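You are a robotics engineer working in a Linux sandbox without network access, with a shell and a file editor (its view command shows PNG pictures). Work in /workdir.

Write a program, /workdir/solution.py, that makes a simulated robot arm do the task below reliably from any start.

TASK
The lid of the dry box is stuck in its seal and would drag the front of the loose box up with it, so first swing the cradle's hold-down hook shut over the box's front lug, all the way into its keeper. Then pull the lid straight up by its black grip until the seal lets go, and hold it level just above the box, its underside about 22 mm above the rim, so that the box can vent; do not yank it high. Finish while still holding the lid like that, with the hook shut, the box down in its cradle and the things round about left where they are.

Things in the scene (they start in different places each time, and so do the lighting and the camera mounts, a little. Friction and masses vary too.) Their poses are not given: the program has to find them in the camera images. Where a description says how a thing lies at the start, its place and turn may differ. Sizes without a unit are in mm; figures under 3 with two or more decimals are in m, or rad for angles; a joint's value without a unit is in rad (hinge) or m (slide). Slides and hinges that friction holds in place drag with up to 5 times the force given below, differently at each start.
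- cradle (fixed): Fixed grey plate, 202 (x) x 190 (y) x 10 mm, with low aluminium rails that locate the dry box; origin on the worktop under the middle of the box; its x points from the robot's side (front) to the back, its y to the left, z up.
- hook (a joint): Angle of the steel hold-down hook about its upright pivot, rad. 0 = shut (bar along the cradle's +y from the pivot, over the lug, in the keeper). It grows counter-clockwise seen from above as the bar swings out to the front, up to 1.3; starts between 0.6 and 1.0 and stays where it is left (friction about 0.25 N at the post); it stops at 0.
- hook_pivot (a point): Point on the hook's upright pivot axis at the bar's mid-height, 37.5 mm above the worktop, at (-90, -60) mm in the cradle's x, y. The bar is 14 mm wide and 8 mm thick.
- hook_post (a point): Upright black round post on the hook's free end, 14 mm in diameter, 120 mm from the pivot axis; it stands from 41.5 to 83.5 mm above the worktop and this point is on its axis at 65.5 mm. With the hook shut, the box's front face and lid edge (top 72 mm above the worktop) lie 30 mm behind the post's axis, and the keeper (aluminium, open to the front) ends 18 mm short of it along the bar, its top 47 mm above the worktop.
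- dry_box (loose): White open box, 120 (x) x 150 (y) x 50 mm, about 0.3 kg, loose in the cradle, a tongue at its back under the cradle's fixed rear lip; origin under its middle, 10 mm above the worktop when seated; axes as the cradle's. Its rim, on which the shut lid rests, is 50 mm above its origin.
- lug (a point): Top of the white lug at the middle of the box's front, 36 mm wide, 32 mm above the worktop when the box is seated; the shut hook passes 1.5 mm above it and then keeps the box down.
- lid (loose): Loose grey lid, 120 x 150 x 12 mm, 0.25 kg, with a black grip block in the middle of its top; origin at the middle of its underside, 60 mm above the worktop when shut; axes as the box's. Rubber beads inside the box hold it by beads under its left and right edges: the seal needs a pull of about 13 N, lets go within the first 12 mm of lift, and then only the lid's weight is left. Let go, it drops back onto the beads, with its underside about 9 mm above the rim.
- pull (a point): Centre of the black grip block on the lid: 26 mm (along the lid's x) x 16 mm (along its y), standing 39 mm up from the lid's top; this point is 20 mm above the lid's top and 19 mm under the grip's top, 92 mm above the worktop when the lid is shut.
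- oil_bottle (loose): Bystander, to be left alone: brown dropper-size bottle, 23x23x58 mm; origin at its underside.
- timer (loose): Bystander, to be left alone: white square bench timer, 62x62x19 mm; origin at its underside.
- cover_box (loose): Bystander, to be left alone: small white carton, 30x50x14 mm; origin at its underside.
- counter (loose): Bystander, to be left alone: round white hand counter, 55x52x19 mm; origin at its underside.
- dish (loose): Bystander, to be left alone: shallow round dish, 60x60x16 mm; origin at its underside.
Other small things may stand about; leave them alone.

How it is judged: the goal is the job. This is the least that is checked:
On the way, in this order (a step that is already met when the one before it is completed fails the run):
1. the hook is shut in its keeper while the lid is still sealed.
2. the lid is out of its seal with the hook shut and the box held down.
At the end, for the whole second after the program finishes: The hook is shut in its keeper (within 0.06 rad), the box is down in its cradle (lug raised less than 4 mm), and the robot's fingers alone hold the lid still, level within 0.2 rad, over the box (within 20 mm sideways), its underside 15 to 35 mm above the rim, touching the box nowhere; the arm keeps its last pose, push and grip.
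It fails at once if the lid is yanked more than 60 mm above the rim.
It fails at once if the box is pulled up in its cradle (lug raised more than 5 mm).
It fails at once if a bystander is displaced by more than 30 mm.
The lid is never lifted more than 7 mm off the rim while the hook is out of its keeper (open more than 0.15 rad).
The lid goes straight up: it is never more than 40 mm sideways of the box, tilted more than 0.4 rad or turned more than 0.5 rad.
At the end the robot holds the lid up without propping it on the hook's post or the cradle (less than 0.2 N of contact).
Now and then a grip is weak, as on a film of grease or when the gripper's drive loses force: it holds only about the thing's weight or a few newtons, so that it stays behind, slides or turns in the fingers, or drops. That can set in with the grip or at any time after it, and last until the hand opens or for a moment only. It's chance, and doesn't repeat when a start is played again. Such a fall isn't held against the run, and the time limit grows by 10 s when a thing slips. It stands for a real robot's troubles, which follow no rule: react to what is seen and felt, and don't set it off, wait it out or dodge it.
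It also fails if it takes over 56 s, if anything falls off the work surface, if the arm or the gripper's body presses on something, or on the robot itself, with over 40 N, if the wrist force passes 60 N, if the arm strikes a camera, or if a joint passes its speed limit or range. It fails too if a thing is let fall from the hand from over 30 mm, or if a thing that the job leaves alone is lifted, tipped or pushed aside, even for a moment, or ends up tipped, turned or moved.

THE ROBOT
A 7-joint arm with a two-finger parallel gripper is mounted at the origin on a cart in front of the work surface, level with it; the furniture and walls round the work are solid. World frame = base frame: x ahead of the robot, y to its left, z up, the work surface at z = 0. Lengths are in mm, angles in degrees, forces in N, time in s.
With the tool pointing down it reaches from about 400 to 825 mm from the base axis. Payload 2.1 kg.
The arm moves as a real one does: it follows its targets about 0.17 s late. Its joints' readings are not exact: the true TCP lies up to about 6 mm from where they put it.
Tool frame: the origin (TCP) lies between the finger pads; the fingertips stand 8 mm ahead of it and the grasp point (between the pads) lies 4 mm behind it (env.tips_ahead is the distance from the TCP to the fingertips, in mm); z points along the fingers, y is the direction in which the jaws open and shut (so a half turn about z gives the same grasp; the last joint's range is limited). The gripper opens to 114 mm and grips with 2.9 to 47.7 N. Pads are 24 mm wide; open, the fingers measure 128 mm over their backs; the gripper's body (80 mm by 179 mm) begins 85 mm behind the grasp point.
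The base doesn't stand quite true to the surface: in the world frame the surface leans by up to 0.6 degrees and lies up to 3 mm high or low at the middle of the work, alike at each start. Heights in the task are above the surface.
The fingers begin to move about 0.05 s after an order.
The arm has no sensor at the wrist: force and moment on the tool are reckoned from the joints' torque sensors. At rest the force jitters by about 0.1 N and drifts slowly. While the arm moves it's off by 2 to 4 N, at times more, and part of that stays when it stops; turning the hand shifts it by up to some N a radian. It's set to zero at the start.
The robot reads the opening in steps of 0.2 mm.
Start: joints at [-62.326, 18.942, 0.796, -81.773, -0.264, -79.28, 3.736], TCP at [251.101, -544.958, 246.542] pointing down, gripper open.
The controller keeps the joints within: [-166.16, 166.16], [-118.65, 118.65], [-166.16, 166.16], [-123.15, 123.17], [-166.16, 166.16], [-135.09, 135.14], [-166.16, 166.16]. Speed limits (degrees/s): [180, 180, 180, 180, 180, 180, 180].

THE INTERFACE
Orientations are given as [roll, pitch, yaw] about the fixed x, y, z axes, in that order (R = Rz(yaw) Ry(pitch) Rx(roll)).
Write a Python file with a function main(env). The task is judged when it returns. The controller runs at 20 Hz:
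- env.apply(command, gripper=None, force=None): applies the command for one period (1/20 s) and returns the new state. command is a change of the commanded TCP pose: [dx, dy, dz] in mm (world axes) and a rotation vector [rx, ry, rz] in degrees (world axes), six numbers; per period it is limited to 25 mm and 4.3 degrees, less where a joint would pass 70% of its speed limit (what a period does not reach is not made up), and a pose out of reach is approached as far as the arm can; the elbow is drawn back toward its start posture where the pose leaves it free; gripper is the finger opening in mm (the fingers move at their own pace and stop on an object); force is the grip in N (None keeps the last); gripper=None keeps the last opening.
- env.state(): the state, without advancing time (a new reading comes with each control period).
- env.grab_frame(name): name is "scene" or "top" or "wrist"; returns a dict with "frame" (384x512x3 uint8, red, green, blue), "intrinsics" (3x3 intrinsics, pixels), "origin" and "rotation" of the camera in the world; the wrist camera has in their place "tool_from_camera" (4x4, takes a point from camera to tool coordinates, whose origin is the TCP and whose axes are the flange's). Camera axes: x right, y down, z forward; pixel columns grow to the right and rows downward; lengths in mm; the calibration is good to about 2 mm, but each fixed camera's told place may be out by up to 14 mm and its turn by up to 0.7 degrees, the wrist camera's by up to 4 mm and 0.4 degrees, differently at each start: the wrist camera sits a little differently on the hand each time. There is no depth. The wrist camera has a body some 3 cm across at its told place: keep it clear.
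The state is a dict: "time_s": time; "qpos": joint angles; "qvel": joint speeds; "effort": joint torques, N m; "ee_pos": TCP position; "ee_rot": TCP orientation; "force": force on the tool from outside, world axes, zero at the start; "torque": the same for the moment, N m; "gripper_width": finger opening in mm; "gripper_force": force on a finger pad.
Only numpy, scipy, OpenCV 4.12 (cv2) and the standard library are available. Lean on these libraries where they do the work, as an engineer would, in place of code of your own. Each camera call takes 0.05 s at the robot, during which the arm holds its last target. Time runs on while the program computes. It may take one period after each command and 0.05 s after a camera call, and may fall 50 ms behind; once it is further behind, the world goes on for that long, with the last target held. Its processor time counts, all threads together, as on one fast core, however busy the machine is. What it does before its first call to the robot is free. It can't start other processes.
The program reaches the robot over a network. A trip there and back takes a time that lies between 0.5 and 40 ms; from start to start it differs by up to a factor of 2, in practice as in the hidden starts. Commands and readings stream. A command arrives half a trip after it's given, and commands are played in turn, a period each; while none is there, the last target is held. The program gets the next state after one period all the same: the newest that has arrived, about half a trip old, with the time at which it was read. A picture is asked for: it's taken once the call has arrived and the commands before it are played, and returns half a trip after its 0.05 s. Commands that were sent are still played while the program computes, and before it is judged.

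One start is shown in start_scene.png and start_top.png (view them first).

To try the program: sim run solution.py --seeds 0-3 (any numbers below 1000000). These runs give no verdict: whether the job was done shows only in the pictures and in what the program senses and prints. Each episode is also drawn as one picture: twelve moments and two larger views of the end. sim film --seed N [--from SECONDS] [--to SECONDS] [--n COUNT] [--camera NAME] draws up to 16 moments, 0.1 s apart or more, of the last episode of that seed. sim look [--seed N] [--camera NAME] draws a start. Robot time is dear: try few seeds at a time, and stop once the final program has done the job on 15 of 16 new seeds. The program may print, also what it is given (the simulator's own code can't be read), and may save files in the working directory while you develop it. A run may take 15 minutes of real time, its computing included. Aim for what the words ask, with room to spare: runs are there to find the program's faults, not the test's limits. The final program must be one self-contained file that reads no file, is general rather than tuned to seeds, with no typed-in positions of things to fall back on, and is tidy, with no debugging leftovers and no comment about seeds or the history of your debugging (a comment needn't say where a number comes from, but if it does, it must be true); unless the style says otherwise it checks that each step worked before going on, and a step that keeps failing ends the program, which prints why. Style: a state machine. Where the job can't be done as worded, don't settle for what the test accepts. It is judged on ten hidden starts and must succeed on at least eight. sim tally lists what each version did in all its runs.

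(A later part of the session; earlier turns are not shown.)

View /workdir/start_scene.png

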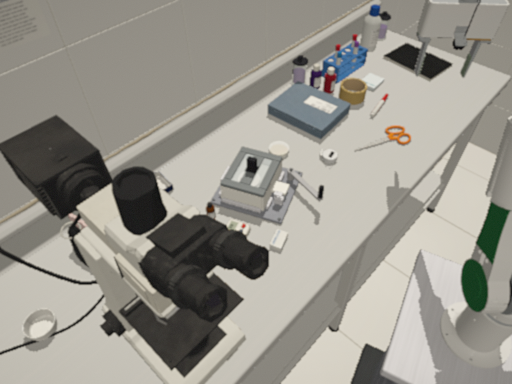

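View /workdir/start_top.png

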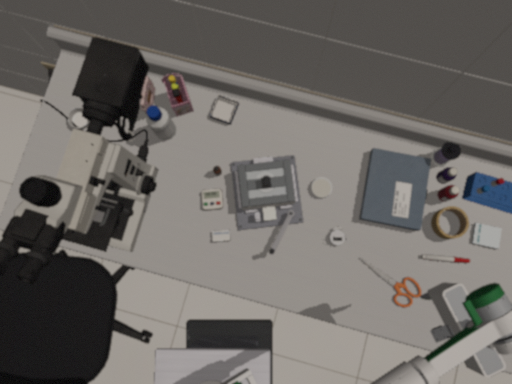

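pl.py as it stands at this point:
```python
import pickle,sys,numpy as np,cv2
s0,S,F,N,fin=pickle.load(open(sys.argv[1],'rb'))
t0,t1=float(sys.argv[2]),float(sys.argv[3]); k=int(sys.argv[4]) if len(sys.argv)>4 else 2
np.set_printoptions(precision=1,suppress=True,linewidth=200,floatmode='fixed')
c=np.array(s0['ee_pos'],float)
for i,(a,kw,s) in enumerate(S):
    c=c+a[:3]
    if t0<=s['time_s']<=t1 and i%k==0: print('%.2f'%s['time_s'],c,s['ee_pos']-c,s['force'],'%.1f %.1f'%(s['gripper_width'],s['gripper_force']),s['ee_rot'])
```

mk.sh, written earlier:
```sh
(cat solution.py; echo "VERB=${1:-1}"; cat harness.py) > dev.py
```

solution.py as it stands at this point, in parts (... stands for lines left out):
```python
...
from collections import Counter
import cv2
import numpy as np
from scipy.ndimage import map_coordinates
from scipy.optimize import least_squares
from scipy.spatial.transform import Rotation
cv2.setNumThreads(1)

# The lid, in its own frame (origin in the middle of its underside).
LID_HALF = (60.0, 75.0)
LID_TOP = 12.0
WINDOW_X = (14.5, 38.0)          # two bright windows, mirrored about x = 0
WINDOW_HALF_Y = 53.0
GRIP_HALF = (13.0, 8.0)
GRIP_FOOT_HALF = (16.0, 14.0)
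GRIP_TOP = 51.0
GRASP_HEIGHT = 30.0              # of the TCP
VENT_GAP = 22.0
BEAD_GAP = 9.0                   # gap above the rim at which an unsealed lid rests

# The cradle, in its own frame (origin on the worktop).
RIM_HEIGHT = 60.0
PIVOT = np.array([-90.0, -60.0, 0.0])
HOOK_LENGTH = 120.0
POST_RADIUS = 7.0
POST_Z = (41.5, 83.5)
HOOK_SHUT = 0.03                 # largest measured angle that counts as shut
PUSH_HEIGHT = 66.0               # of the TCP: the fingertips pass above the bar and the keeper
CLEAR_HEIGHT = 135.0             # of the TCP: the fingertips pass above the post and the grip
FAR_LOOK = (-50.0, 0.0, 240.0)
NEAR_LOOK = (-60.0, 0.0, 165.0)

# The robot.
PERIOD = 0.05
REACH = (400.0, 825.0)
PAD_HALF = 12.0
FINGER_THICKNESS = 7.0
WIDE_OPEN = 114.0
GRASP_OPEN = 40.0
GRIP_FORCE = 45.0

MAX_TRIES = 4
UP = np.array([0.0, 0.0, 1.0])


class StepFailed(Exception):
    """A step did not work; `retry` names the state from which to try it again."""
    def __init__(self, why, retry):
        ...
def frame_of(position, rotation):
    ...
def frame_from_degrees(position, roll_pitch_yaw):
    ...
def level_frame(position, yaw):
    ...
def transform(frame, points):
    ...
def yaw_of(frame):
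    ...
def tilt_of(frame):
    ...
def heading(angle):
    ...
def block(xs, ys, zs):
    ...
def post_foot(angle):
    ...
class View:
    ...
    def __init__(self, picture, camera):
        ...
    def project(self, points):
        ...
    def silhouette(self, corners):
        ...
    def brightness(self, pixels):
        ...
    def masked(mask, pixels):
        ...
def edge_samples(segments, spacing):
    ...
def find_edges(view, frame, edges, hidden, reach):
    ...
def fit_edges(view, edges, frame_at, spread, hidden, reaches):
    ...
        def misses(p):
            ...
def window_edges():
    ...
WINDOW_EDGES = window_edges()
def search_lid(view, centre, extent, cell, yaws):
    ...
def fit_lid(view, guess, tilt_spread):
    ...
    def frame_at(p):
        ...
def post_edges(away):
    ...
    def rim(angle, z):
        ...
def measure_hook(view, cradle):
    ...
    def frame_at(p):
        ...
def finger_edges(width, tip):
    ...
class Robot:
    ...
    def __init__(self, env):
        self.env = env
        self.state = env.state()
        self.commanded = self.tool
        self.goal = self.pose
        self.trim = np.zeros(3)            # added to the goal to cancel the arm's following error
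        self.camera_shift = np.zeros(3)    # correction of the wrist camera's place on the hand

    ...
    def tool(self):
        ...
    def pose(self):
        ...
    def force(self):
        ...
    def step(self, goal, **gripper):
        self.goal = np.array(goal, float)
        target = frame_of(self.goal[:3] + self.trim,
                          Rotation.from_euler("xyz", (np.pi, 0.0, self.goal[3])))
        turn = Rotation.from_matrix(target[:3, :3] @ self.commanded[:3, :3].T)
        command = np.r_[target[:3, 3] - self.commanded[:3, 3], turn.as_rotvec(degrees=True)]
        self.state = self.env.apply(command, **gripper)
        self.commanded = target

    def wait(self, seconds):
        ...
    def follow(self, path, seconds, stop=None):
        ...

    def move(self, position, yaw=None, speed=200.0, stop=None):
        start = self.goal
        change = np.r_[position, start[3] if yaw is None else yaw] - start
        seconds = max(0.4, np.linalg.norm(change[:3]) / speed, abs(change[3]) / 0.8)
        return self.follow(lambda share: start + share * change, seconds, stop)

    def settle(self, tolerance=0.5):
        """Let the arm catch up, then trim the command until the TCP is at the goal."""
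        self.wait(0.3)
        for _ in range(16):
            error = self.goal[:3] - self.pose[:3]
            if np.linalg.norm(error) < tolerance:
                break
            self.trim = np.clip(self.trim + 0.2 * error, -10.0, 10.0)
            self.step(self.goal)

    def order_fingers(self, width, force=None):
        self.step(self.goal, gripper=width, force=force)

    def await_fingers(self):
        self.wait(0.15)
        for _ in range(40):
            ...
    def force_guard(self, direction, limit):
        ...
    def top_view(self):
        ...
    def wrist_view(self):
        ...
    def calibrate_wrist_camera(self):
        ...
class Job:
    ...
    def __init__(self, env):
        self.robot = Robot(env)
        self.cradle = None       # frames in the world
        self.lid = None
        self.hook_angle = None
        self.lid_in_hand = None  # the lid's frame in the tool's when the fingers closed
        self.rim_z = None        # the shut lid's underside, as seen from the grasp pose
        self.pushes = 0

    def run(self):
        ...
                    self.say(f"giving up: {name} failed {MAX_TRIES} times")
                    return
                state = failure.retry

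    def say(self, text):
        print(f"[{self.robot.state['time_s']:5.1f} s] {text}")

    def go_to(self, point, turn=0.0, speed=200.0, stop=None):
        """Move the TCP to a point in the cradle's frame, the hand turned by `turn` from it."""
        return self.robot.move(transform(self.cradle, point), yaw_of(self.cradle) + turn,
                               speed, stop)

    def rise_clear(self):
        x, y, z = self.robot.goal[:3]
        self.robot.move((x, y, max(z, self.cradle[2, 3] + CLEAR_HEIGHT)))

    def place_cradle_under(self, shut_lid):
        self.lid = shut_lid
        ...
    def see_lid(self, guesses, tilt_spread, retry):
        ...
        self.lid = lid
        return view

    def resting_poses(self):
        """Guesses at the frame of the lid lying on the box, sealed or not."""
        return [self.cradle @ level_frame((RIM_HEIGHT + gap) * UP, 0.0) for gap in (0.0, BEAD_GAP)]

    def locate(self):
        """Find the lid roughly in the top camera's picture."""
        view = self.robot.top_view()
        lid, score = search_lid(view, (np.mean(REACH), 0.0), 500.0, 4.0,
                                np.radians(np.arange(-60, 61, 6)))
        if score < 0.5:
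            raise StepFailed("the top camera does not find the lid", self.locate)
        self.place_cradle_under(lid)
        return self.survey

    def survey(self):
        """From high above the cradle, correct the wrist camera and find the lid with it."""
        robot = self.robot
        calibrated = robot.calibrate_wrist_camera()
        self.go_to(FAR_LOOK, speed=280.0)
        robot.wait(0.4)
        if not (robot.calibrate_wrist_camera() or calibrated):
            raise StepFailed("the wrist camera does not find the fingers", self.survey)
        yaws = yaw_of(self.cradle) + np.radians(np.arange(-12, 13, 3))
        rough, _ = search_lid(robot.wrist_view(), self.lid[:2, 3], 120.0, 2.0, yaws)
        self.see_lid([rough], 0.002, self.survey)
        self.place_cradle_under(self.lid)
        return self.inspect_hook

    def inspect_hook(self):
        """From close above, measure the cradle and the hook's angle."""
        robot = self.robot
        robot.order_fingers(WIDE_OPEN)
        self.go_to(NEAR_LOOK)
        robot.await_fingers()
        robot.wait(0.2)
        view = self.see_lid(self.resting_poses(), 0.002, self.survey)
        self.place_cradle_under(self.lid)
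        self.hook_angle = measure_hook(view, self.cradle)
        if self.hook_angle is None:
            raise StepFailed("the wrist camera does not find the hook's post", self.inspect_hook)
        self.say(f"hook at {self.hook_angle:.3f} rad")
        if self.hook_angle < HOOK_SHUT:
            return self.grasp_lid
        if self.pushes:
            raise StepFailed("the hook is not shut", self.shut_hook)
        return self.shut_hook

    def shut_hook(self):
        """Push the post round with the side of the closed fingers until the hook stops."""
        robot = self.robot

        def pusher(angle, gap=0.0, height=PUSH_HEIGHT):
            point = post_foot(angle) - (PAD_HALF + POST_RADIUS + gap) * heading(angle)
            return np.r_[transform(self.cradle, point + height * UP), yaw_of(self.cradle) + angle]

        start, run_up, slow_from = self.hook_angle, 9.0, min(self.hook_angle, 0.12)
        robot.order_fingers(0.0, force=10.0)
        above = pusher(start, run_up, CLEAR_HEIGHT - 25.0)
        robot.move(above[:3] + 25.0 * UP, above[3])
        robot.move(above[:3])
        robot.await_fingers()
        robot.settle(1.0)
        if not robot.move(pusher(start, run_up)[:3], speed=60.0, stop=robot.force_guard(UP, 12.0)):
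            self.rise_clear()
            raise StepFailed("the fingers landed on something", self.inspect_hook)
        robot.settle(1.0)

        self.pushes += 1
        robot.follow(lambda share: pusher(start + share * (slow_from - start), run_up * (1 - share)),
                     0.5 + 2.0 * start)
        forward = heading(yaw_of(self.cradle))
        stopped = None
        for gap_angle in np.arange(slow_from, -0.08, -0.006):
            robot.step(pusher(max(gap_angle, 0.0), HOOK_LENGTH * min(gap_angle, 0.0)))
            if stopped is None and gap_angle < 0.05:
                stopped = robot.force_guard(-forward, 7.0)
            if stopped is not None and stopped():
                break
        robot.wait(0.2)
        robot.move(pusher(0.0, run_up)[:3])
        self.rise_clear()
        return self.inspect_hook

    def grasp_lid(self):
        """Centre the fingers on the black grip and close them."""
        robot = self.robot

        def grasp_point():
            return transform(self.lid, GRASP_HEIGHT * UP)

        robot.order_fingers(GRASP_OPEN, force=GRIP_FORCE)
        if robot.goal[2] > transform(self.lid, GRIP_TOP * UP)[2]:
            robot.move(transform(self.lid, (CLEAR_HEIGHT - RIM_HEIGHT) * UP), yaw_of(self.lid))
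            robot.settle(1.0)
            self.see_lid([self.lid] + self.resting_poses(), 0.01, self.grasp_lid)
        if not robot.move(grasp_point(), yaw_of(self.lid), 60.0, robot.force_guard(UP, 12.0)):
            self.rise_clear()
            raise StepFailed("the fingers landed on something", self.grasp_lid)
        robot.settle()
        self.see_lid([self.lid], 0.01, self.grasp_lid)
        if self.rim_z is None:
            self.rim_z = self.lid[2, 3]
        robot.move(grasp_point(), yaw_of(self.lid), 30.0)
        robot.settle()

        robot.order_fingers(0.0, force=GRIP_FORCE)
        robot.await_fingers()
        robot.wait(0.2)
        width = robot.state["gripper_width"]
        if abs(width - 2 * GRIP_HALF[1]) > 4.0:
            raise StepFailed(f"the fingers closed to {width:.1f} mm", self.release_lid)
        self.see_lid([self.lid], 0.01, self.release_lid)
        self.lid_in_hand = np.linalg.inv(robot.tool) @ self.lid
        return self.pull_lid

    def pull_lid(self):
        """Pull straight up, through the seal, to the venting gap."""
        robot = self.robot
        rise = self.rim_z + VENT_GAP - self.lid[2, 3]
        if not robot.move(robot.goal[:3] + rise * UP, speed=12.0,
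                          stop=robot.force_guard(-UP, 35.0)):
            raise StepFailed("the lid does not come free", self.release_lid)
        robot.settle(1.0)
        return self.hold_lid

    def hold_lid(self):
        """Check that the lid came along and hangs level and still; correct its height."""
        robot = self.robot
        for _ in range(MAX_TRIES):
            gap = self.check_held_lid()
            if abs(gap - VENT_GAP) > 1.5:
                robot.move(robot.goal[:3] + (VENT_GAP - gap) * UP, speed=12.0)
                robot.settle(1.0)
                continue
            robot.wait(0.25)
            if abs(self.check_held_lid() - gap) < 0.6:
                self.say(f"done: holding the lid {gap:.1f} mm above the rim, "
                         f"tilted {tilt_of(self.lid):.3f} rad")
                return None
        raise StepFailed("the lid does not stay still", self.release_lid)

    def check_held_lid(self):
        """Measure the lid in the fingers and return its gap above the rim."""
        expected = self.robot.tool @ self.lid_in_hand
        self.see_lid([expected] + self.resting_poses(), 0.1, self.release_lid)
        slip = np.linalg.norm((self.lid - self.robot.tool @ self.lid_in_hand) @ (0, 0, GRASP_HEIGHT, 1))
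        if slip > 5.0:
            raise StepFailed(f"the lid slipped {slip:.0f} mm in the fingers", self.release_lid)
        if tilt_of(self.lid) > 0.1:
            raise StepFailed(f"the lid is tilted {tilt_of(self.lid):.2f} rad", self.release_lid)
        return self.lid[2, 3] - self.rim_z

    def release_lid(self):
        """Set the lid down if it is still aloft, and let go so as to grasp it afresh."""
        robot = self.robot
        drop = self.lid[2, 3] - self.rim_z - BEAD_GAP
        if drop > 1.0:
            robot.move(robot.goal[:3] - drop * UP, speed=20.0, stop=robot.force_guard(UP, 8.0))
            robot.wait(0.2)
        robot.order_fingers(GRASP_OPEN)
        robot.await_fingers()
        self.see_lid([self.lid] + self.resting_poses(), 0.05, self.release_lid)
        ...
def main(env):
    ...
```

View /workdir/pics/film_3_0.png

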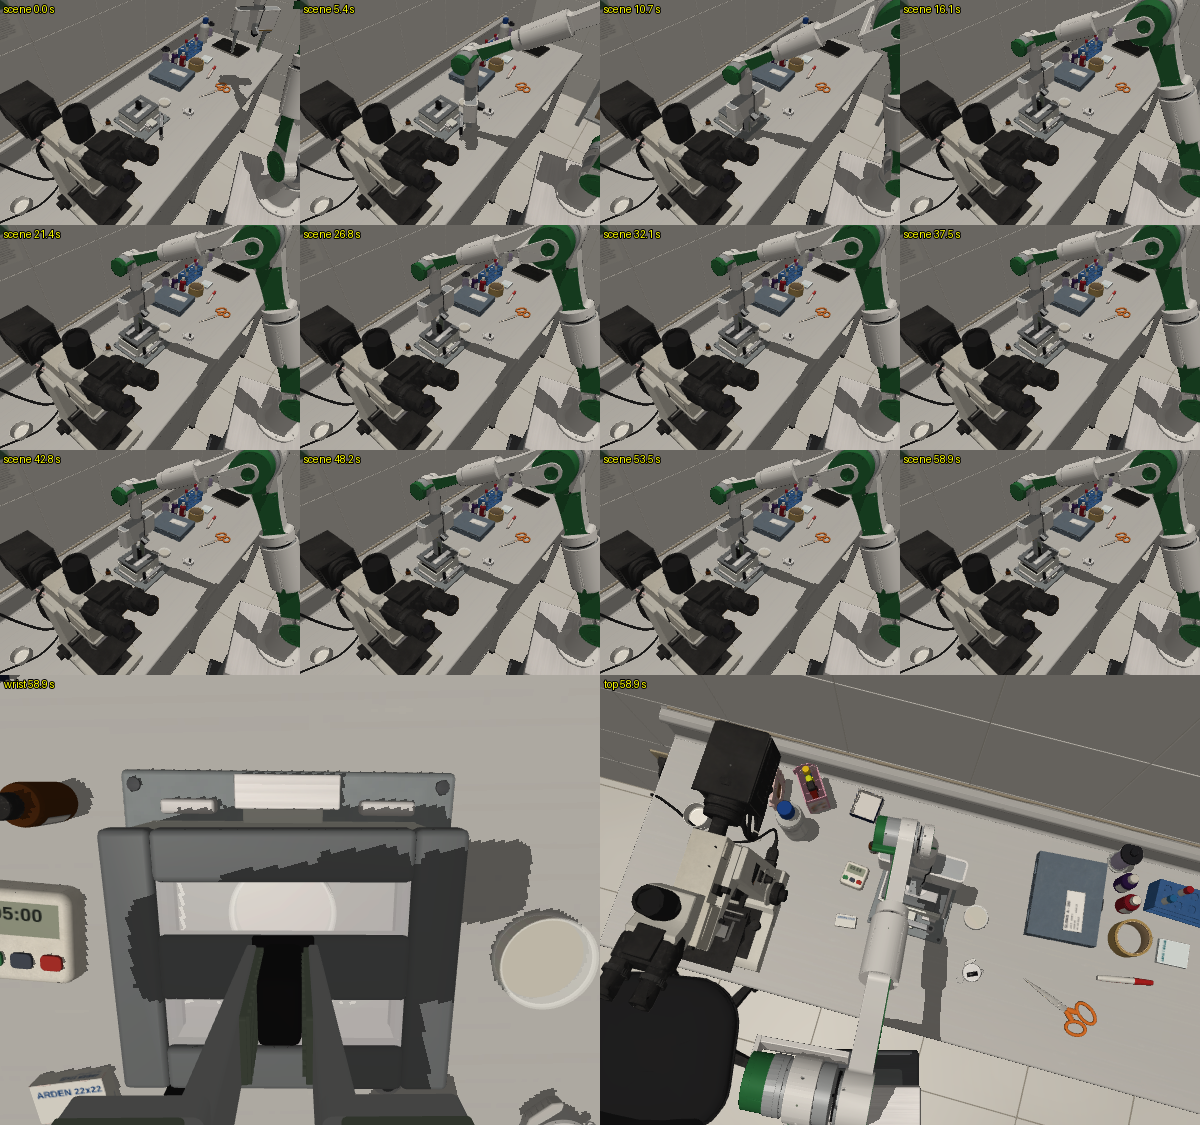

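```bash
cd /workdir; python3 pl.py d/r_217057011.pkl 0 3.4 3;  python3 pl.py d/r_217057011.pkl 38 46 4; cat > sh.py <<'E'
import pickle,sys,numpy as np,cv2
s0,S,F,N,fin=pickle.load(open(sys.argv[1],'rb'))
out=[]
for k in map(int,sys.argv[2:]):
    i,cam,T,P,p,s,_=N[k]; f=F[i][1]
    im=cv2.resize((255*(f['frame'][...,::-1]/255.)**.7).astype('u1'),None,fx=1.5,fy=1.5,interpolation=cv2.INTER_CUBIC)
    q=((P@T[:3,:3].T+T[:3,3]-cam[:3,3])@cam[:3,:3])@f['intrinsics'].T; q=q[:,:2]/q[:,2:]
    for u in q[::2]: cv2.circle(im,tuple(np.round((u+.5)*1.5-.5).astype(int).tolist()),1,(0,0,255),-1)
    out.append(im)
if len(out)%2: out.append(out[0]*0)
cv2.imwrite('m.png',np.vstack([np.hstack(out[k:k+2]) for k in range(0,len(out),2)]))
E
python3 sh.py d/r_217057011.pkl 1 4 6 9 10 22
```

View /workdir/m.png

```text
0.18 [ 252.4 -544.6  246.4] [-0.3 -0.2  0.0] [-0.1 -0.1  0.3] 113.6 0.0 [-179.9   -0.0  -65.2]
0.33 [ 258.3 -537.3  246.3] [-6.5 -7.5  0.4] [-0.9 -1.2 -0.2] 113.6 0.0 [-180.0   -0.0  -65.2]
0.48 [ 274.6 -517.3  246.0] [-18.8 -23.0   2.4] [-1.1 -0.9 -1.6] 113.6 0.0 [179.9  -0.2 -64.6]
0.63 [ 299.5 -486.7  245.5] [-30.0 -35.6   1.8] [-1.4 -0.6 -0.4] 113.6 0.0 [179.9  -0.1 -62.7]
0.78 [ 330.9 -448.2  244.9] [-36.6 -45.0   1.5] [-2.9  0.8  0.0] 113.6 0.0 [180.0  -0.1 -59.2]
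0.93 [ 366.9 -404.0  244.2] [-41.9 -52.5   1.8] [-3.0 -0.8 -1.2] 113.6 0.0 [180.0  -0.1 -54.9]
1.08 [ 405.5 -356.7  243.4] [-45.4 -57.2   2.1] [-3.8 -0.3 -0.6] 113.6 0.0 [180.0  -0.1 -50.0]
1.23 [ 444.8 -308.5  242.7] [-46.6 -58.9   2.2] [-4.3 -1.0 -1.0] 113.6 0.0 [180.0  -0.1 -44.6]
1.38 [ 482.8 -261.9  242.0] [-45.7 -57.7   2.2] [-4.2  1.0 -1.5] 113.6 0.0 [180.0  -0.1 -39.1]
1.53 [ 517.5 -219.3  241.3] [-44.2 -51.9   2.0] [-7.4 -0.6 -0.7] 113.6 0.0 [179.9  -0.1 -33.6]
1.68 [ 546.9 -183.2  240.7] [-38.5 -43.4   2.0] [-7.0 -1.1 -0.2] 113.6 0.0 [179.9  -0.1 -28.5]
1.83 [ 569.2 -155.9  240.3] [-30.9 -33.1   1.9] [-7.2 -0.7 -0.6] 113.6 0.0 [179.9  -0.1 -24.1]
1.98 [ 582.3 -139.8  240.1] [-20.7 -19.6   1.7] [-6.6 -1.2 -1.0] 113.6 0.0 [179.9  -0.1 -20.8]
2.13 [ 584.9 -136.5  240.0] [-8.4 -5.3  1.2] [-7.6 -1.2 -1.6] 113.6 0.0 [179.9  -0.1 -18.7]
2.28 [ 584.9 -136.5  240.0] [-2.6  0.4  0.6] [-9.2 -1.0 -0.4] 113.6 0.0 [179.9  -0.0 -18.0]
2.43 [ 584.9 -136.5  240.0] [-2.4 -2.6  0.3] [-8.2 -0.7 -0.5] 113.6 0.0 [179.8  -0.0 -18.3]
2.74 [ 584.9 -136.5  240.0] [-1.9 -2.1  0.1] [-7.5 -1.9 -1.1] 113.6 0.0 [179.9   0.0 -18.2]
2.97 [ 584.3 -136.5  237.2] [-0.8 -0.8  2.9] [-7.2 -1.9 -0.3] 113.6 0.0 [179.9   0.0 -18.1]
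3.12 [ 576.7 -135.4  206.4] [ 7.8 -2.0 31.6] [-7.0 -1.7  0.5] 113.6 0.0 [180.0  -0.3 -18.0]
3.27 [ 567.7 -134.2  169.5] [11.5 -2.2 43.8] [-7.4 -1.3  1.4] 113.6 0.0 [180.0  -0.3 -17.8]
38.13 [ 622.3 -151.4  103.6] [-0.2 -0.7  1.3] [-7.5 -2.3 -3.0] 15.9 35.8 [179.9  -0.0 -17.2]
38.33 [ 622.3 -151.4  100.2] [-1.0 -0.5  3.1] [-5.6 -2.3 -2.5] 15.9 35.8 [179.9  -0.0 -17.2]
38.53 [ 622.3 -151.4   94.6] [-1.1 -0.4  5.3] [-6.8 -1.1 -1.9] 15.9 35.8 [179.9  -0.0 -17.2]
38.73 [ 622.3 -151.4   89.7] [-1.1 -0.7  6.8] [-7.4 -1.1  3.6] 15.9 35.8 [180.0  -0.0 -17.3]
38.93 [ 622.3 -151.4   88.4] [-0.7 -1.1  4.6] [-8.1 -1.2  9.1] 15.9 36.2 [180.0  -0.1 -17.1]
39.13 [ 622.3 -151.4   88.4] [-0.7 -2.0  4.1] [-7.6 -0.9  1.6] 16.9 2.7 [179.8  -0.2 -17.1]
39.33 [ 622.3 -151.4   88.4] [-3.7 -9.2  1.7] [-8.3 -4.5  4.0] 37.9 2.2 [179.2  -0.1 -17.4]
39.53 [ 622.3 -151.4   88.4] [-3.3 -7.8  1.6] [-8.0 -4.5  5.1] 40.0 2.9 [179.4  -0.1 -17.3]
39.81 [ 622.4 -151.2   88.6] [-3.4 -8.0  1.4] [-8.1 -4.6  5.3] 40.0 2.9 [179.4  -0.1 -17.3]
40.01 [ 622.6 -150.3   89.7] [-3.7 -8.9  0.4] [-8.2 -4.4  5.3] 40.0 2.9 [179.4  -0.1 -17.3]
40.21 [ 622.8 -149.9   90.1] [-3.8 -9.2 -0.1] [-8.0 -4.6  5.0] 40.0 2.9 [179.4  -0.1 -17.3]
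40.41 [ 622.8 -149.9   90.1] [-3.8 -9.2 -0.1] [-8.2 -4.7  5.0] 40.0 2.8 [179.4  -0.1 -17.3]
40.61 [ 625.1 -144.7   91.2] [ -6.1 -14.1  -1.1] [-7.8 -4.8  4.7] 40.0 2.8 [179.4  -0.1 -17.4]
40.81 [ 627.9 -140.5   92.5] [ -8.1 -13.6  -2.1] [-8.5 -5.4  2.9] 40.0 1.9 [179.4   0.1 -17.9]
41.01 [ 629.4 -141.9   93.3] [-5.6 -2.0 -1.8] [-9.8 -5.2  2.6] 40.0 1.6 [179.7   0.3 -17.0]
41.21 [ 627.7 -148.4   93.4] [-2.2  6.7 -1.5] [-10.5  -4.2   0.5] 40.0 1.9 [179.9   0.3 -16.9]
41.49 [ 627.3 -150.5   93.4] [-0.5  6.8 -1.2] [-9.3 -1.4 -1.3] 40.0 0.7 [-179.7    0.2  -17.1]
41.69 [ 628.0 -151.9   93.4] [ 0.9  7.1 -0.5] [-8.6  0.0 -0.5] 40.0 0.0 [-179.6   -0.1  -16.9]
41.89 [ 628.3 -152.5   93.5] [1.0 2.6 0.4] [-7.2 -0.5 -0.5] 40.0 0.0 [-179.8   -0.3  -16.7]
42.09 [ 628.3 -152.5   93.5] [-0.4  0.4  0.3] [-6.7 -1.2 -1.3] 40.0 0.0 [-180.0   -0.1  -16.7]
42.29 [ 626.1 -152.7   92.4] [ 1.5 -0.0  1.3] [-6.9 -1.3 -1.1] 40.0 0.0 [180.0  -0.1 -16.7]
42.49 [ 623.2 -152.5   91.1] [ 2.8 -0.9  0.8] [-7.0 -1.8  0.2] 40.0 0.0 [179.9  -0.0 -16.7]
42.69 [ 622.5 -152.1   91.8] [ 0.4 -1.3 -1.0] [-5.8 -1.3 -0.1] 40.0 0.2 [179.9   0.0 -16.7]
42.89 [ 624.2 -151.7   92.6] [-2.9 -1.6 -1.2] [-6.2 -0.9 -0.0] 40.0 0.0 [179.9   0.0 -16.7]
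43.09 [ 624.7 -151.6   92.7] [-4.2 -1.5 -1.2] [-7.0 -1.4 -0.0] 34.5 0.0 [179.9   0.2 -16.8]
43.29 [ 624.7 -151.6   92.7] [-2.7 -0.4  1.2] [-8.1 -1.1  3.4] 16.9 43.4 [180.0   0.1 -16.7]
43.49 [ 624.7 -151.6   92.7] [-2.7 -0.4  1.6] [-9.8  0.2  4.5] 16.7 43.8 [180.0   0.2 -16.5]
43.77 [ 624.7 -151.6   92.7] [-2.5 -0.3  1.6] [-10.3  -0.4   4.6] 16.7 43.8 [180.0   0.1 -16.5]
43.97 [ 624.7 -151.6   93.9] [-2.5 -0.3  0.4] [-10.3  -0.3   4.7] 16.7 43.8 [180.0   0.1 -16.5]
44.17 [ 624.7 -151.6   96.7] [-2.5 -0.3 -2.4] [-9.5 -0.4  2.4] 16.7 43.8 [180.0   0.2 -16.5]
44.37 [ 624.7 -151.6  100.2] [-2.4  0.2 -4.5] [-9.8 -0.5 -0.9] 16.1 43.9 [179.9   0.2 -16.6]
44.57 [ 624.7 -151.6  103.3] [-1.4  0.6 -4.8] [-8.5 -1.3 -3.5] 15.9 44.2 [179.9   0.1 -16.7]
44.77 [ 624.7 -151.6  104.9] [-0.5 -1.8 -2.2] [-8.3 -1.8 -3.8] 15.9 44.2 [179.8  -0.2 -16.8]
44.97 [ 624.7 -151.6  105.0] [-0.7 -0.6 -0.3] [-7.0 -1.6 -4.3] 15.9 44.2 [179.9  -0.1 -16.7]
45.17 [ 624.8 -151.7  104.9] [-1.1 -0.4  0.2] [-7.4 -2.5 -4.2] 15.9 44.2 [179.9  -0.0 -16.7]
45.37 [ 625.0 -152.2  104.2] [-1.4 -0.1  1.0] [-7.7 -2.3 -4.2] 15.9 44.2 [179.9  -0.0 -16.7]
45.57 [ 625.2 -152.7  103.4] [-1.3  0.5  1.9] [-8.1 -2.3 -3.8] 15.9 44.2 [179.9  -0.1 -16.7]
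45.77 [ 625.2 -153.0  102.5] [-0.9  0.1  2.8] [-8.3 -1.6 -3.6] 15.9 44.2 [180.0  -0.2 -16.7]
```

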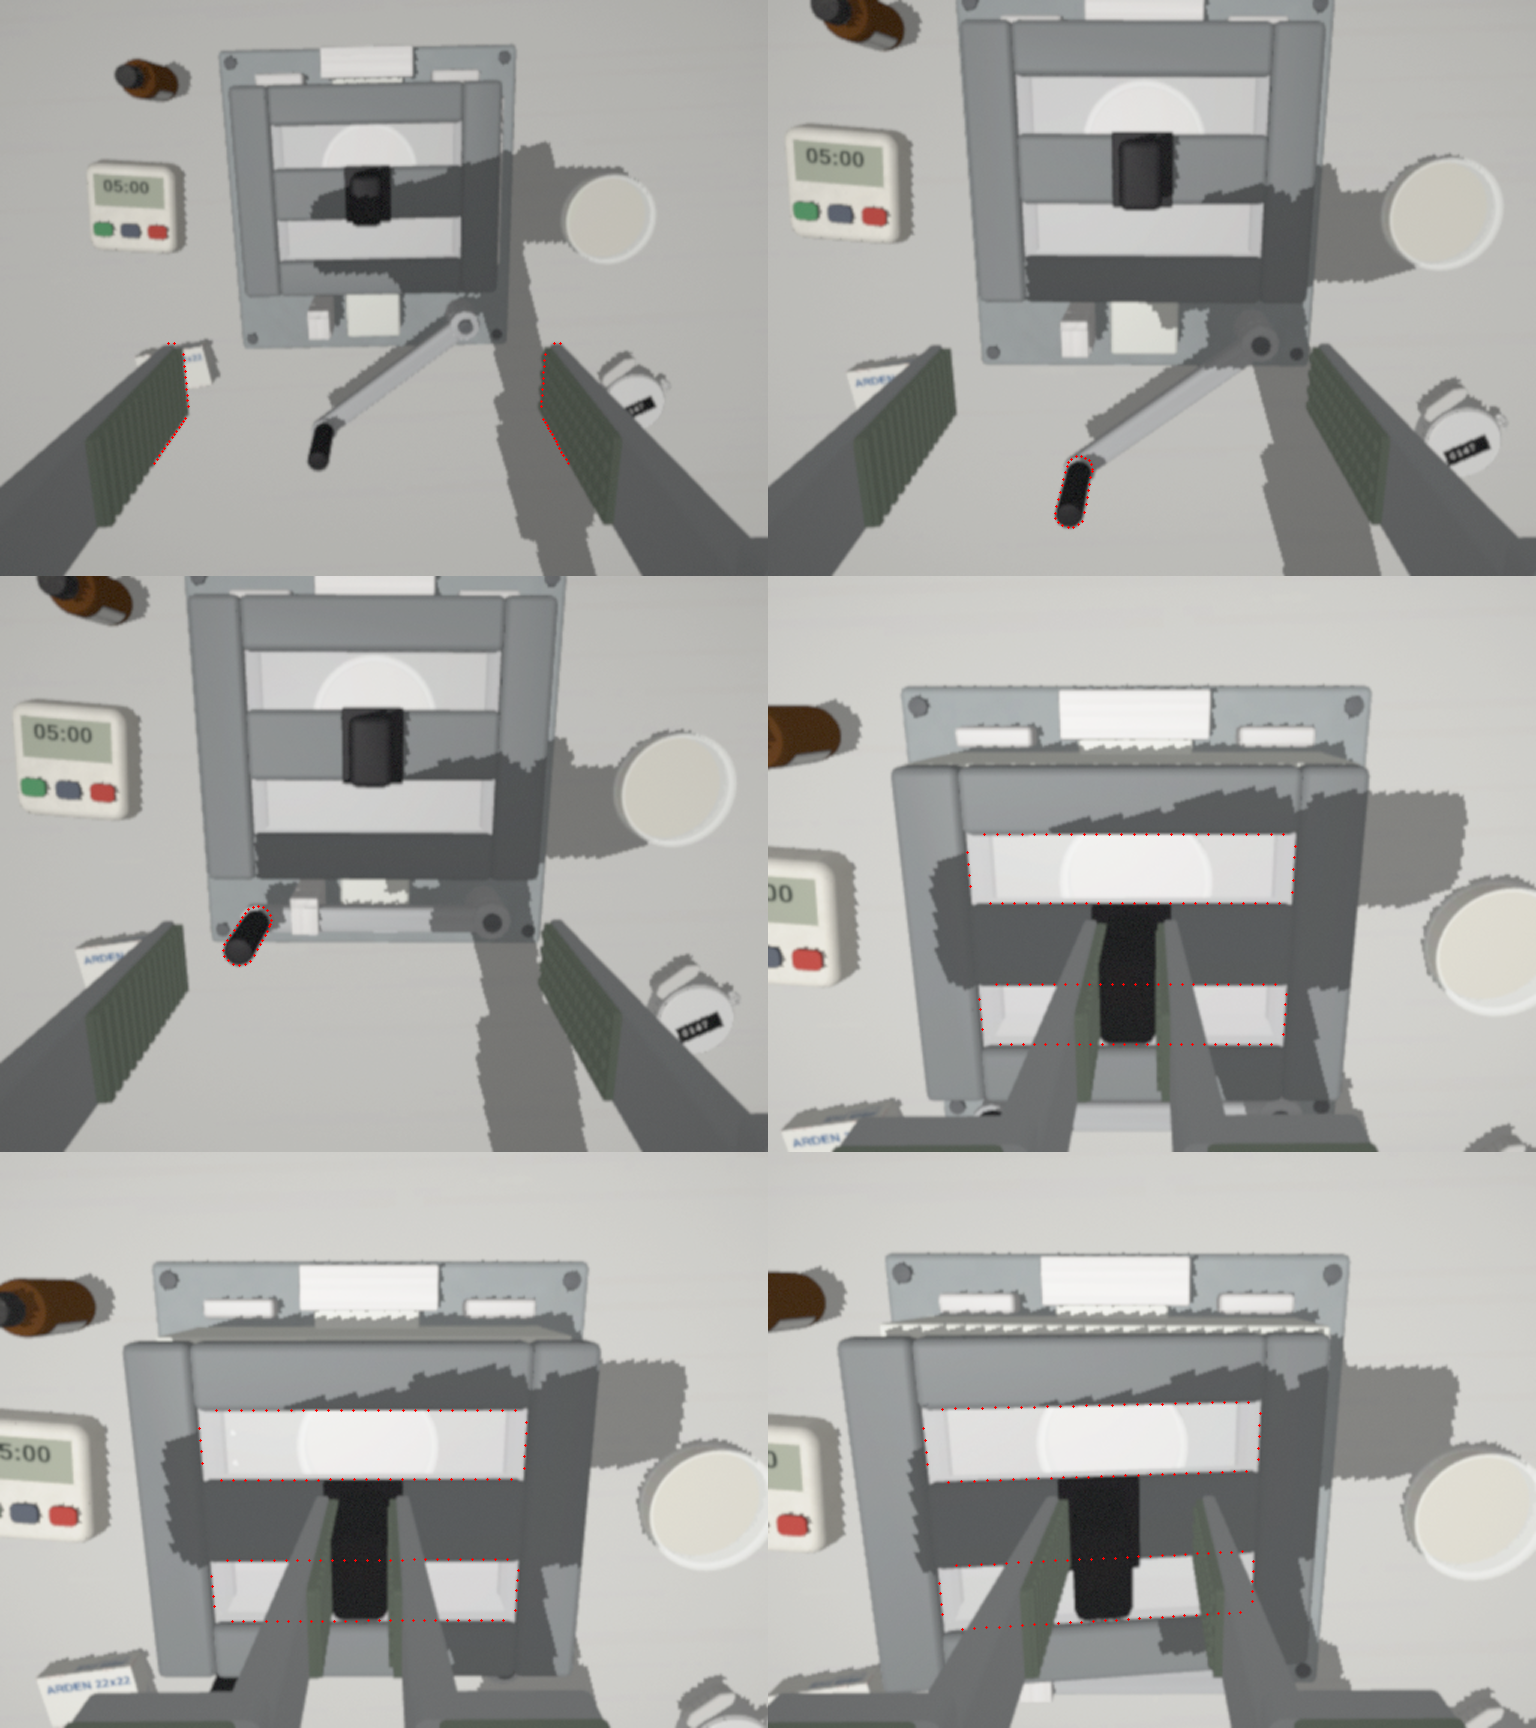

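```bash
cd /workdir; python3 - <<'E'
s=open('solution.py').read()
def rep(a,b):
    global s
    assert s.count(a)==1,a
    s=s.replace(a,b)
def between(a,b,new):
    global s
    i=s.index(a); j=s.index(b,i); s=s[:i]+new+s[j:]
rep("GRASP_HEIGHT = 30.0 ","GRASP_HEIGHT = 33.0 ")
rep("BEAD_GAP = 9.0                   # gap above the rim at which an unsealed lid rests\n",
"BEAD_GAP = 9.0                   # gap above the rim at which an unsealed lid rests\nSET_DOWN_GAP = 13.0              # gap at which it is just clear of the beads\n")
rep("GRASP_OPEN = 40.0\nGRIP_FORCE = 45.0\n","GRASP_OPEN = 50.0\nGRIP_FORCE = 45.0\nWEAK_GRIP = 15.0\n")
between("        self.state = env.state()\n","        self.camera_shift = np.zeros","""        for _ in range(round(1.0 / PERIOD)):    # let the arm come to rest on its first target
            self.state = env.apply(np.zeros(6))
        self.commanded = self.tool
        self.goal = self.pose
""")
rep("""frame_of(self.goal[:3] + self.trim,
                          Rotation""","frame_of(self.goal[:3], Rotation")
between("    def settle(","    def order_fingers",'''    def settle(self, tolerance=1.0):
        """Wait, for 1.2 s at most, until the TCP has stayed near the goal for a moment."""
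        near = 0
        for _ in range(round(1.2 / PERIOD)):
            self.step(self.goal)
            near = near + 1 if np.linalg.norm(self.goal[:3] - self.pose[:3]) < tolerance else 0
            if near == 4:
                break

''')
rep("        self.rim_z = None        # the shut lid's underside, as seen from the grasp pose\n","        self.shut_lid = None     # the sealed lid's frame, as seen from the first grasp pose\n")
rep("""        robot.wait(0.4)
        if not (robot.cal""","""        robot.settle(2.0)
        if not (robot.cal""")
rep("""        robot.wait(0.2)
        view = self.see_lid(self.resting_poses(), 0.002, self.survey)""","""        robot.settle(1.5)
        view = self.see_lid([self.lid], 0.002, self.survey)""")
between("    def shut_hook(self)","def main(",'''    def shut_hook(self):
        """Push the post round with the side of the closed fingers until the hook stops."""
        robot = self.robot

        def pusher(angle, gap=0.0, height=PUSH_HEIGHT):
            """The pose that has the fingers `gap` behind the post of a hook at `angle`."""
            point = post_foot(angle) - (PAD_HALF + POST_RADIUS + gap) * heading(angle)
            return np.r_[transform(self.cradle, point + height * UP), yaw_of(self.cradle) + angle]

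        start, run_up = self.hook_angle, 9.0
        robot.order_fingers(0.0, force=10.0)
        above = pusher(start, run_up, CLEAR_HEIGHT)
        robot.move(above[:3], above[3])
        robot.await_fingers()
        robot.settle(1.5)
        if not robot.move(pusher(start, run_up)[:3], speed=60.0, stop=robot.force_guard(UP, 12.0)):
            self.rise_clear()
            raise StepFailed("the fingers landed on something", self.inspect_hook)
        robot.settle(1.5)

        self.pushes += 1
        nearly = min(start, 0.06)
        robot.follow(lambda u: pusher(start + u * (nearly - start), run_up * (1 - u)),
                     0.5 + 2.0 * start)
        robot.wait(0.2)
        at_stop = robot.force_guard(-heading(yaw_of(self.cradle)), 5.0)
        for travel in np.arange(-HOOK_LENGTH * nearly, 9.0, 0.5):
            robot.step(pusher(max(-travel, 0.0) / HOOK_LENGTH, -max(travel, 0.0)))
            if travel > 0.0 and at_stop():
                break
        robot.move(pusher(0.0, run_up)[:3])
        robot.wait(0.1)
        self.rise_clear()
        return self.inspect_hook

    def grasp_lid(self):
        """Centre the fingers on the black grip and close them."""
        robot = self.robot

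        def grasp_point():
            return transform(self.lid, GRASP_HEIGHT * UP)

        robot.order_fingers(GRASP_OPEN, force=GRIP_FORCE)
        self.rise_clear()
        robot.move(np.r_[grasp_point()[:2], self.cradle[2, 3] + CLEAR_HEIGHT], yaw_of(self.lid))
        robot.settle(1.5)
        self.see_lid([self.lid] + self.resting_poses(), 0.03, self.grasp_lid)
        if not robot.move(grasp_point(), yaw_of(self.lid), 60.0, robot.force_guard(UP, 12.0)):
            raise StepFailed("the fingers landed on something", self.grasp_lid)
        robot.settle()
        self.see_lid([self.lid], 0.03, self.grasp_lid)
        if self.shut_lid is None:
            self.shut_lid = self.lid
        miss = grasp_point() - robot.pose[:3]
        if np.linalg.norm(miss) > 1.5:
            robot.move(robot.goal[:3] + miss, speed=30.0)
            robot.settle()

        robot.order_fingers(0.0, force=GRIP_FORCE)
        robot.await_fingers()
        width = robot.state["gripper_width"]
        if abs(width - 2 * GRIP_HALF_WIDTH) > 4.0:
            raise StepFailed(f"the fingers closed to {width:.1f} mm", self.release_lid)
        self.see_lid([self.lid], 0.03, self.release_lid)
        self.check_grip_force()
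        self.lid_in_hand = np.linalg.inv(robot.tool) @ self.lid
        return self.pull_lid

    def pull_lid(self):
        """Pull straight up, through the seal, to the venting gap."""
        robot = self.robot
        start = robot.goal[:3]
        if not robot.move(start + (VENT_GAP - self.gap) * UP, speed=12.0,
                          stop=robot.force_guard(-UP, 35.0)):
            robot.move(start, speed=20.0)
            raise StepFailed("the lid does not come free", self.release_lid)
        robot.settle()
        return self.hold_lid

    def hold_lid(self):
        """Check that the lid came along and hangs level and still, and centre it at the gap."""
        robot = self.robot
        target = self.shut_lid[:3, 3] + VENT_GAP * UP
        for _ in range(MAX_TRIES):
            before = self.check_held_lid()
            miss = target - self.lid[:3, 3]
            if abs(miss[2]) > 2.0 or np.hypot(miss[0], miss[1]) > 4.0:
                robot.move(robot.goal[:3] + miss, speed=12.0)
                robot.settle()
                continue
            robot.wait(0.2)
            if np.linalg.norm(self.check_held_lid() - before) < 0.7:
                self.say(f"done: holding the lid {self.gap:.1f} mm above the rim, "
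                         f"tilted {tilt_of(self.lid):.3f} rad")
                return None
        raise StepFailed("the lid does not stay still", self.release_lid)

    def release_lid(self):
        """Lower the lid to the beads if it is still aloft, and let go so as to grasp it afresh."""
        robot = self.robot
        if self.gap > SET_DOWN_GAP:
            robot.move(robot.goal[:3] - (self.gap - SET_DOWN_GAP) * UP, speed=20.0,
                       stop=robot.force_guard(UP, 6.0))
            robot.wait(0.2)
        robot.order_fingers(GRASP_OPEN)
        robot.await_fingers()
        return self.grasp_lid


''')
rep('''    def locate(self):''','''    @property
    def gap(self):
        """The height of the lid's underside above the rim, as last seen."""
        return self.lid[2, 3] - self.shut_lid[2, 3]

    def check_grip_force(self):
        force = self.robot.state["gripper_force"]
        if force < WEAK_GRIP:
            raise StepFailed(f"the fingers grip with only {force:.1f} N", self.release_lid)

    def check_held_lid(self):
        """Measure the lid in the fingers; returns how far its grip has slid since the grasp."""
        robot = self.robot
        self.see_lid([robot.tool @ self.lid_in_hand] + self.resting_poses(), 0.1, self.release_lid)
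        grip = GRASP_HEIGHT * UP
        slip = transform(self.lid, grip) - transform(robot.tool @ self.lid_in_hand, grip)
        if np.linalg.norm(slip) > 4.0:
            raise StepFailed(f"the lid slipped {np.linalg.norm(slip):.0f} mm", self.release_lid)
        if tilt_of(self.lid) > 0.1:
            raise StepFailed(f"the lid is tilted {tilt_of(self.lid):.2f} rad", self.release_lid)
        self.check_grip_force()
        return slip

    # The states.

    def locate(self):''')
rep("GRIP_HALF = (13.0, 8.0)","GRIP_HALF_WIDTH = 8.0")
rep("""        x, y, z = self.robot.goal[:3]
        self.robot.move((x, y, max(z, self.cradle[2, 3] + CLEAR_HEIGHT)))""","""        rise = self.cradle[2, 3] + CLEAR_HEIGHT - self.robot.goal[2]
        if rise > 0.0:
            self.robot.move(self.robot.goal[:3] + rise * UP, speed=120.0)""")
between("    def go_to(","    def rise_clear",'''    def look_from(self, point, speed):
        """Bring the open hand, square to the cradle, to a point in the cradle's frame."""
        self.robot.order_fingers(WIDE_OPEN)
        self.robot.move(transform(self.cradle, point), yaw_of(self.cradle), speed)
        self.robot.await_fingers()
        self.robot.settle(2.0)

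''')
rep("""        self.go_to(FAR_LOOK, speed=280.0)
        robot.settle(2.0)
""","        self.look_from(FAR_LOOK, speed=250.0)\n")
between("        robot = self.robot\n        robot.order_fingers(WIDE_OPEN)","        view = self.see_lid","        self.look_from(NEAR_LOOK, speed=150.0)\n")
open('solution.py','w').write(s)
h=open('harness.py').read()
h=h.replace("        nm=","        Q=np.array([x[2]['qpos'] for x in L.S]); print('   start',s0['ee_pos'],L.S[19][2]['ee_pos'],'q4 min',Q[:,3].min().round(1),'q7',Q[:,6].min().round(),Q[:,6].max().round())\n        nm=")
open('harness.py','w').write(h)
E
cat > a4.py <<'E'
import subprocess,pickle,cv2,numpy as np
from solution import *
f=pickle.load(open('d/p0.pkl','rb'))['top']
for sd in range(10,40):
    p=subprocess.run(f'sim look --seed {sd} --camera top',shell=True,capture_output=True,text=True).stdout.split()[-1]
    f['frame']=cv2.imread(p)[...,::-1].copy()
    lid,s=search_lid(View(f,frame_from_degrees(f['origin'],f['rotation'])),(612,0),500.,4.,np.radians(np.arange(-60,61,6)))
    r=[np.hypot(*transform(lid,post_foot(a)-28*heading(a))[:2]) for a in(.6,1.)]
    print(sd,lid[:2,3],round(np.degrees(yaw_of(lid))),round(s,2),np.round(r))
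E
python3 a4.py; sh mk.sh; sim run dev.py --seeds 1-3
```

```text
10 [676. -84.] -12 0.87 [504. 474.]
11 [ 568. -140.] -18 0.92 [408. 378.]
12 [624. -96.] -12 0.86 [453. 425.]
13 [ 672. -156.] -6 0.9 [508. 490.]
14 [644. -56.] 12 0.91 [468. 461.]
15 [ 612. -108.] -12 0.81 [442. 415.]
16 [648. -72.] -6 0.8 [472. 446.]
17 [ 676. -124.] -6 0.9 [505. 484.]
18 [ 612. -176.] -12 0.88 [455. 434.]
19 [ 672. -132.] -12 0.87 [505. 479.]
20 [656. -52.] 0 0.92 [476. 455.]
21 [ 648. -136.] -18 0.84 [487. 455.]
22 [ 580. -136.] 6 0.87 [419. 416.]
23 [ 632. -140.] -18 0.89 [471. 440.]
24 [ 644. -176.] -6 0.72 [485. 470.]
25 [644. -80.] -6 0.92 [468. 444.]
26 [ 704. -140.] 6 0.89 [539. 532.]
27 [652. -96.] -6 0.83 [478. 455.]
28 [592. -80.] -12 0.82 [420. 390.]
29 [ 656. -100.] -12 0.89 [486. 457.]
30 [ 668. -100.] 0 0.91 [493. 477.]
31 [ 644. -128.] -6 0.74 [474. 455.]
32 [600. -68.] -6 0.82 [423. 398.]
33 [660. -64.] -6 0.88 [483. 457.]
34 [640. -24.] 6 0.87 [458. 442.]
35 [ 616. -100.] 18 0.87 [457. 463.]
36 [ 612. -148.] -6 0.86 [447. 430.]
37 [640. -60.] 6 0.88 [461. 448.]
38 [ 632. -140.] 6 0.9 [470. 465.]
39 [644. -52.] -6 0.9 [467. 440.]
seed 1: ran (23.26 s)
  peaks (forces smoothed over 0.04 s; joint_speed as a share of its limit): {'wrist_N': 15.38, 'joint_speed': 0.44}
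  printed:
       search 0.91 [ 644.5 -124.    60. ] 18.0
       fit 3 t=1.2 sup 0.85 [-1.06 -2.55 -4.47] [ 253.81 -542.76  250.89] [-179.94   -0.    -65.25]
       fit 3 t=4.3 sup 0.83 [-0.04 -0.04  0.06] [ 595.94 -139.6   240.05] [179.94   0.01  17.99]
       search 0.89 [ 650.5 -146.    60. ] 15.0
       fit 6 t=4.6 sup 1.00 [ 0.41 -1.19 -6.83] [ 651.21 -147.04   53.17] [-0.    0.   14.73]
       fit 6 t=6.5 sup 1.00 [ 0.88 -0.02  0.58] [ 652.06 -146.84   53.75] [-0.01  0.   14.72]
       fit 2 t=6.5 sup 0.73 [-1.95 -0.12] [ 470.99 -174.17   -6.25] [0. 0. 0.]
    [  6.5 s] hook at 0.858 rad
       fit 6 t=16.4 sup 1.00 [-0.07  0.01 -0.02] [ 651.99 -146.85   53.73] [-0.02  0.01 14.73]
       fit 2 t=16.4 sup 0.75 [-3.03  0.96] [ 546.66 -110.73   -6.27] [0. 0. 0.]
    [ 16.4 s] hook at 0.022 rad
       fit 6 t=17.4 sup 1.00 [0.04 0.62 0.41] [ 651.87 -146.24   54.14] [ 0.15  0.81 14.7 ]
       fit 6 t=18.7 sup 0.94 [ 0.06 -0.54 -0.04] [ 652.06 -146.74   54.1 ] [-0.13  0.53 14.72]
       fit 6 t=19.3 sup 0.86 [0.02 0.3  0.26] [ 652.   -146.45   54.36] [-0.22  0.53 14.72]
       fit 6 t=21.5 sup 0.95 [-0.11  0.28  0.04] [ 652.11 -145.62   76.12] [-0.28  0.48 14.82]
       fit 6 t=21.8 sup 0.95 [-0.01  0.11  0.06] [ 651.9 -145.8   76.2] [-0.27  0.5  14.81]
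    [ 21.8 s] done: holding the lid 22.1 mm above the rim, tilted 0.010 rad
       start [ 252.36 -544.58  246.38] [ 251.97 -544.77  246.42] q4 min -110.4 q7 -83.0 4.0
       log d/r_217503575.pkl
seed 2: ran (35.23 s)
  peaks (forces smoothed over 0.04 s; joint_speed as a share of its limit): {'wrist_N': 17.19, 'joint_speed': 0.39}
  printed:
       search 0.90 [ 644.5 -136.    60. ] -12.0
       fit 3 t=1.2 sup 0.85 [-2.25  0.68 -2.55] [ 250.41 -543.01  248.96] [-179.94   -0.    -65.25]
       fit 3 t=4.4 sup 0.90 [-0.01 -0.05  0.08] [ 594.55 -125.78  240.03] [179.93   0.02 -12.02]
       search 0.84 [ 626.5 -142.    60. ] -15.0
       fit 6 t=4.7 sup 1.00 [-0.07 -0.36 -5.59] [ 626.34 -142.33   54.41] [ -0.01  -0.   -14.98]
       fit 6 t=5.9 sup 1.00 [ 0.13 -0.14  0.37] [ 626.43 -142.49   54.78] [ -0.03   0.   -15.08]
       fit 2 t=5.9 sup 0.72 [0.27 0.6 ] [454.78 -78.53  -5.22] [0. 0. 0.]
    [  5.9 s] hook at 0.875 rad
       fit 6 t=15.7 sup 1.00 [ 0.32  0.2  -0.11] [ 626.79 -142.38   54.67] [ -0.04   0.01 -15.06]
       fit 2 t=15.7 sup 0.75 [-0.31  0.3 ] [555.17 -60.75  -5.33] [0. 0. 0.]
    [ 15.7 s] hook at 0.003 rad
       fit 6 t=16.8 sup 0.97 [0.11 0.75 0.39] [ 627.1  -141.68   55.06] [ -0.52   0.26 -14.92]
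       fit 6 t=18.1 sup 0.96 [ 0.09  0.14 -0.11] [ 627.22 -141.57   54.94] [ -0.55   0.03 -15.02]
       fit 6 t=18.7 sup 0.99 [ 0.06 -0.19  0.26] [ 627.23 -141.76   55.2 ] [ -0.62   0.05 -14.96]
       fit 6 t=21.0 sup 0.95 [ -0.68   0.2  -21.75] [ 626.59 -141.73   55.44] [ -0.49   0.11 -15.05]
    [ 21.0 s] hold_lid: the lid slipped 22 mm
       fit 6 t=22.8 sup 0.98 [ 0.02 -0.19 -0.24] [ 626.56 -141.92   55.21] [ -0.87   0.14 -14.87]
       fit 6 t=24.1 sup 0.97 [ 0.06  0.2  -0.22] [ 626.66 -141.74   54.98] [ -0.79   0.05 -15.  ]
       fit 6 t=24.8 sup 0.94 [ 0.04 -0.04  0.18] [ 626.69 -141.79   55.16] [ -0.67   0.05 -14.99]
       fit 6 t=27.3 sup 0.96 [ -2.53   0.22 -21.54] [ 624.13 -141.3    55.34] [ -0.41   0.21 -15.  ]
    [ 27.3 s] hold_lid: the lid slipped 22 mm
       fit 6 t=29.4 sup 0.97 [-0.37 -0.13 -0.49] [ 623.74 -141.33   54.85] [ -0.57   0.08 -15.02]
       fit 6 t=30.6 sup 0.98 [0.49 0.17 0.1 ] [ 624.25 -141.29   54.95] [ -0.59  -0.13 -15.06]
       fit 6 t=31.3 sup 0.94 [ 0.02 -0.18  0.27] [ 624.23 -141.47   55.22] [ -0.73   0.01 -15.05]
       fit 6 t=33.4 sup 0.94 [-0.25  0.21 -0.04] [ 624.31 -141.7    76.82] [ -0.51   0.12 -15.11]
       fit 6 t=33.8 sup 0.94 [-0.07  0.11 -0.05] [ 624.23 -141.48   76.83] [ -0.51   0.14 -15.09]
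    [ 33.8 s] done: holding the lid 21.9 mm above the rim, tilted 0.009 rad
       start [ 252.38 -544.58  246.38] [ 251.95 -544.77  246.41] q4 min -118.4 q7 -43.0 12.0
       log d/r_217567925.pkl
seed 3: ran (29.74 s)
  peaks (forces smoothed over 0.04 s; joint_speed as a share of its limit): {'wrist_N': 12.57, 'joint_speed': 0.41}
  printed:
       search 0.84 [ 684.5 -120.    60. ] 6.0
       fit 3 t=1.2 sup 0.85 [ 0.8   0.14 -5.54] [ 252.16 -545.56  251.96] [-179.94   -0.    -65.25]
       fit 3 t=4.4 sup 0.83 [-0.   -0.04  0.17] [ 633.74 -125.41  239.95] [179.94   0.02   5.99]
       search 0.79 [ 678.5 -112.    60. ] 0.0
       fit 6 t=4.7 sup 1.00 [-0.8  -0.06 -5.5 ] [ 677.7  -112.06   54.5 ] [-0.    0.01  2.02]
       fit 6 t=6.7 sup 1.00 [ 0.66  0.   -0.15] [ 678.36 -112.03   54.35] [-0.02  0.02  2.12]
       fit 2 t=6.7 sup 0.77 [-1.66 -0.14] [ 495.2  -100.57   -5.65] [0. 0. 0.]
    [  6.7 s] hook at 0.869 rad
       fit 6 t=16.4 sup 0.98 [-0.17 -0.19 -0.15] [ 678.2  -112.23   54.2 ] [-0.04  0.04  1.98]
       fit 2 t=16.4 sup 0.80 [-0.34  0.28] [585.83 -55.1   -5.8 ] [0. 0. 0.]
    [ 16.4 s] hook at 0.003 rad
       fit 6 t=17.6 sup 1.00 [0.4  0.53 0.34] [ 678.58 -111.68   54.54] [0.6  0.44 1.78]
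       fit 6 t=18.9 sup 0.98 [ 0.16 -0.21 -0.28] [ 678.74 -111.88   54.25] [0.31 0.48 1.79]
       fit 6 t=19.5 sup 0.92 [ 0.22 -0.1   0.1 ] [ 678.96 -111.97   54.35] [-0.23  0.28  1.93]
       fit 6 t=21.7 sup 1.00 [ -0.82  -0.1  -21.82] [ 677.94 -111.81   54.51] [-0.2   0.42  1.79]
    [ 21.7 s] hold_lid: the lid slipped 22 mm
       fit 6 t=23.6 sup 1.00 [-0.11  0.22  0.3 ] [ 677.83 -111.59   54.81] [0.77 0.63 1.55]
       fit 6 t=25.1 sup 0.97 [ 0.17 -0.17 -0.44] [ 677.99 -111.75   54.36] [0.55 0.5  1.51]
       fit 6 t=25.8 sup 1.00 [ 0.08 -0.36  0.01] [ 678.08 -112.11   54.37] [-0.3   0.38  1.67]
       fit 6 t=27.9 sup 1.00 [-0.07  0.13  0.02] [ 678.14 -111.7    76.13] [-0.23  0.4   1.69]
       fit 6 t=28.3 sup 1.00 [ 0.02  0.1  -0.  ] [ 678.11 -111.63   76.16] [-0.22  0.4   1.69]
    [ 28.3 s] done: holding the lid 21.9 mm above the rim, tilted 0.008 rad
       start [ 252.37 -544.57  246.38] [ 251.97 -544.76  246.41] q4 min -111.5 q7 -62.0 4.0
       log d/r_217538082.pkl
seed 1 drawn, picture: /workdir/pics/film_6_1.png
seed 2 drawn, picture: /workdir/pics/film_6_2.png
seed 3 drawn, picture: /workdir/pics/film_6_3.png
3 run
```

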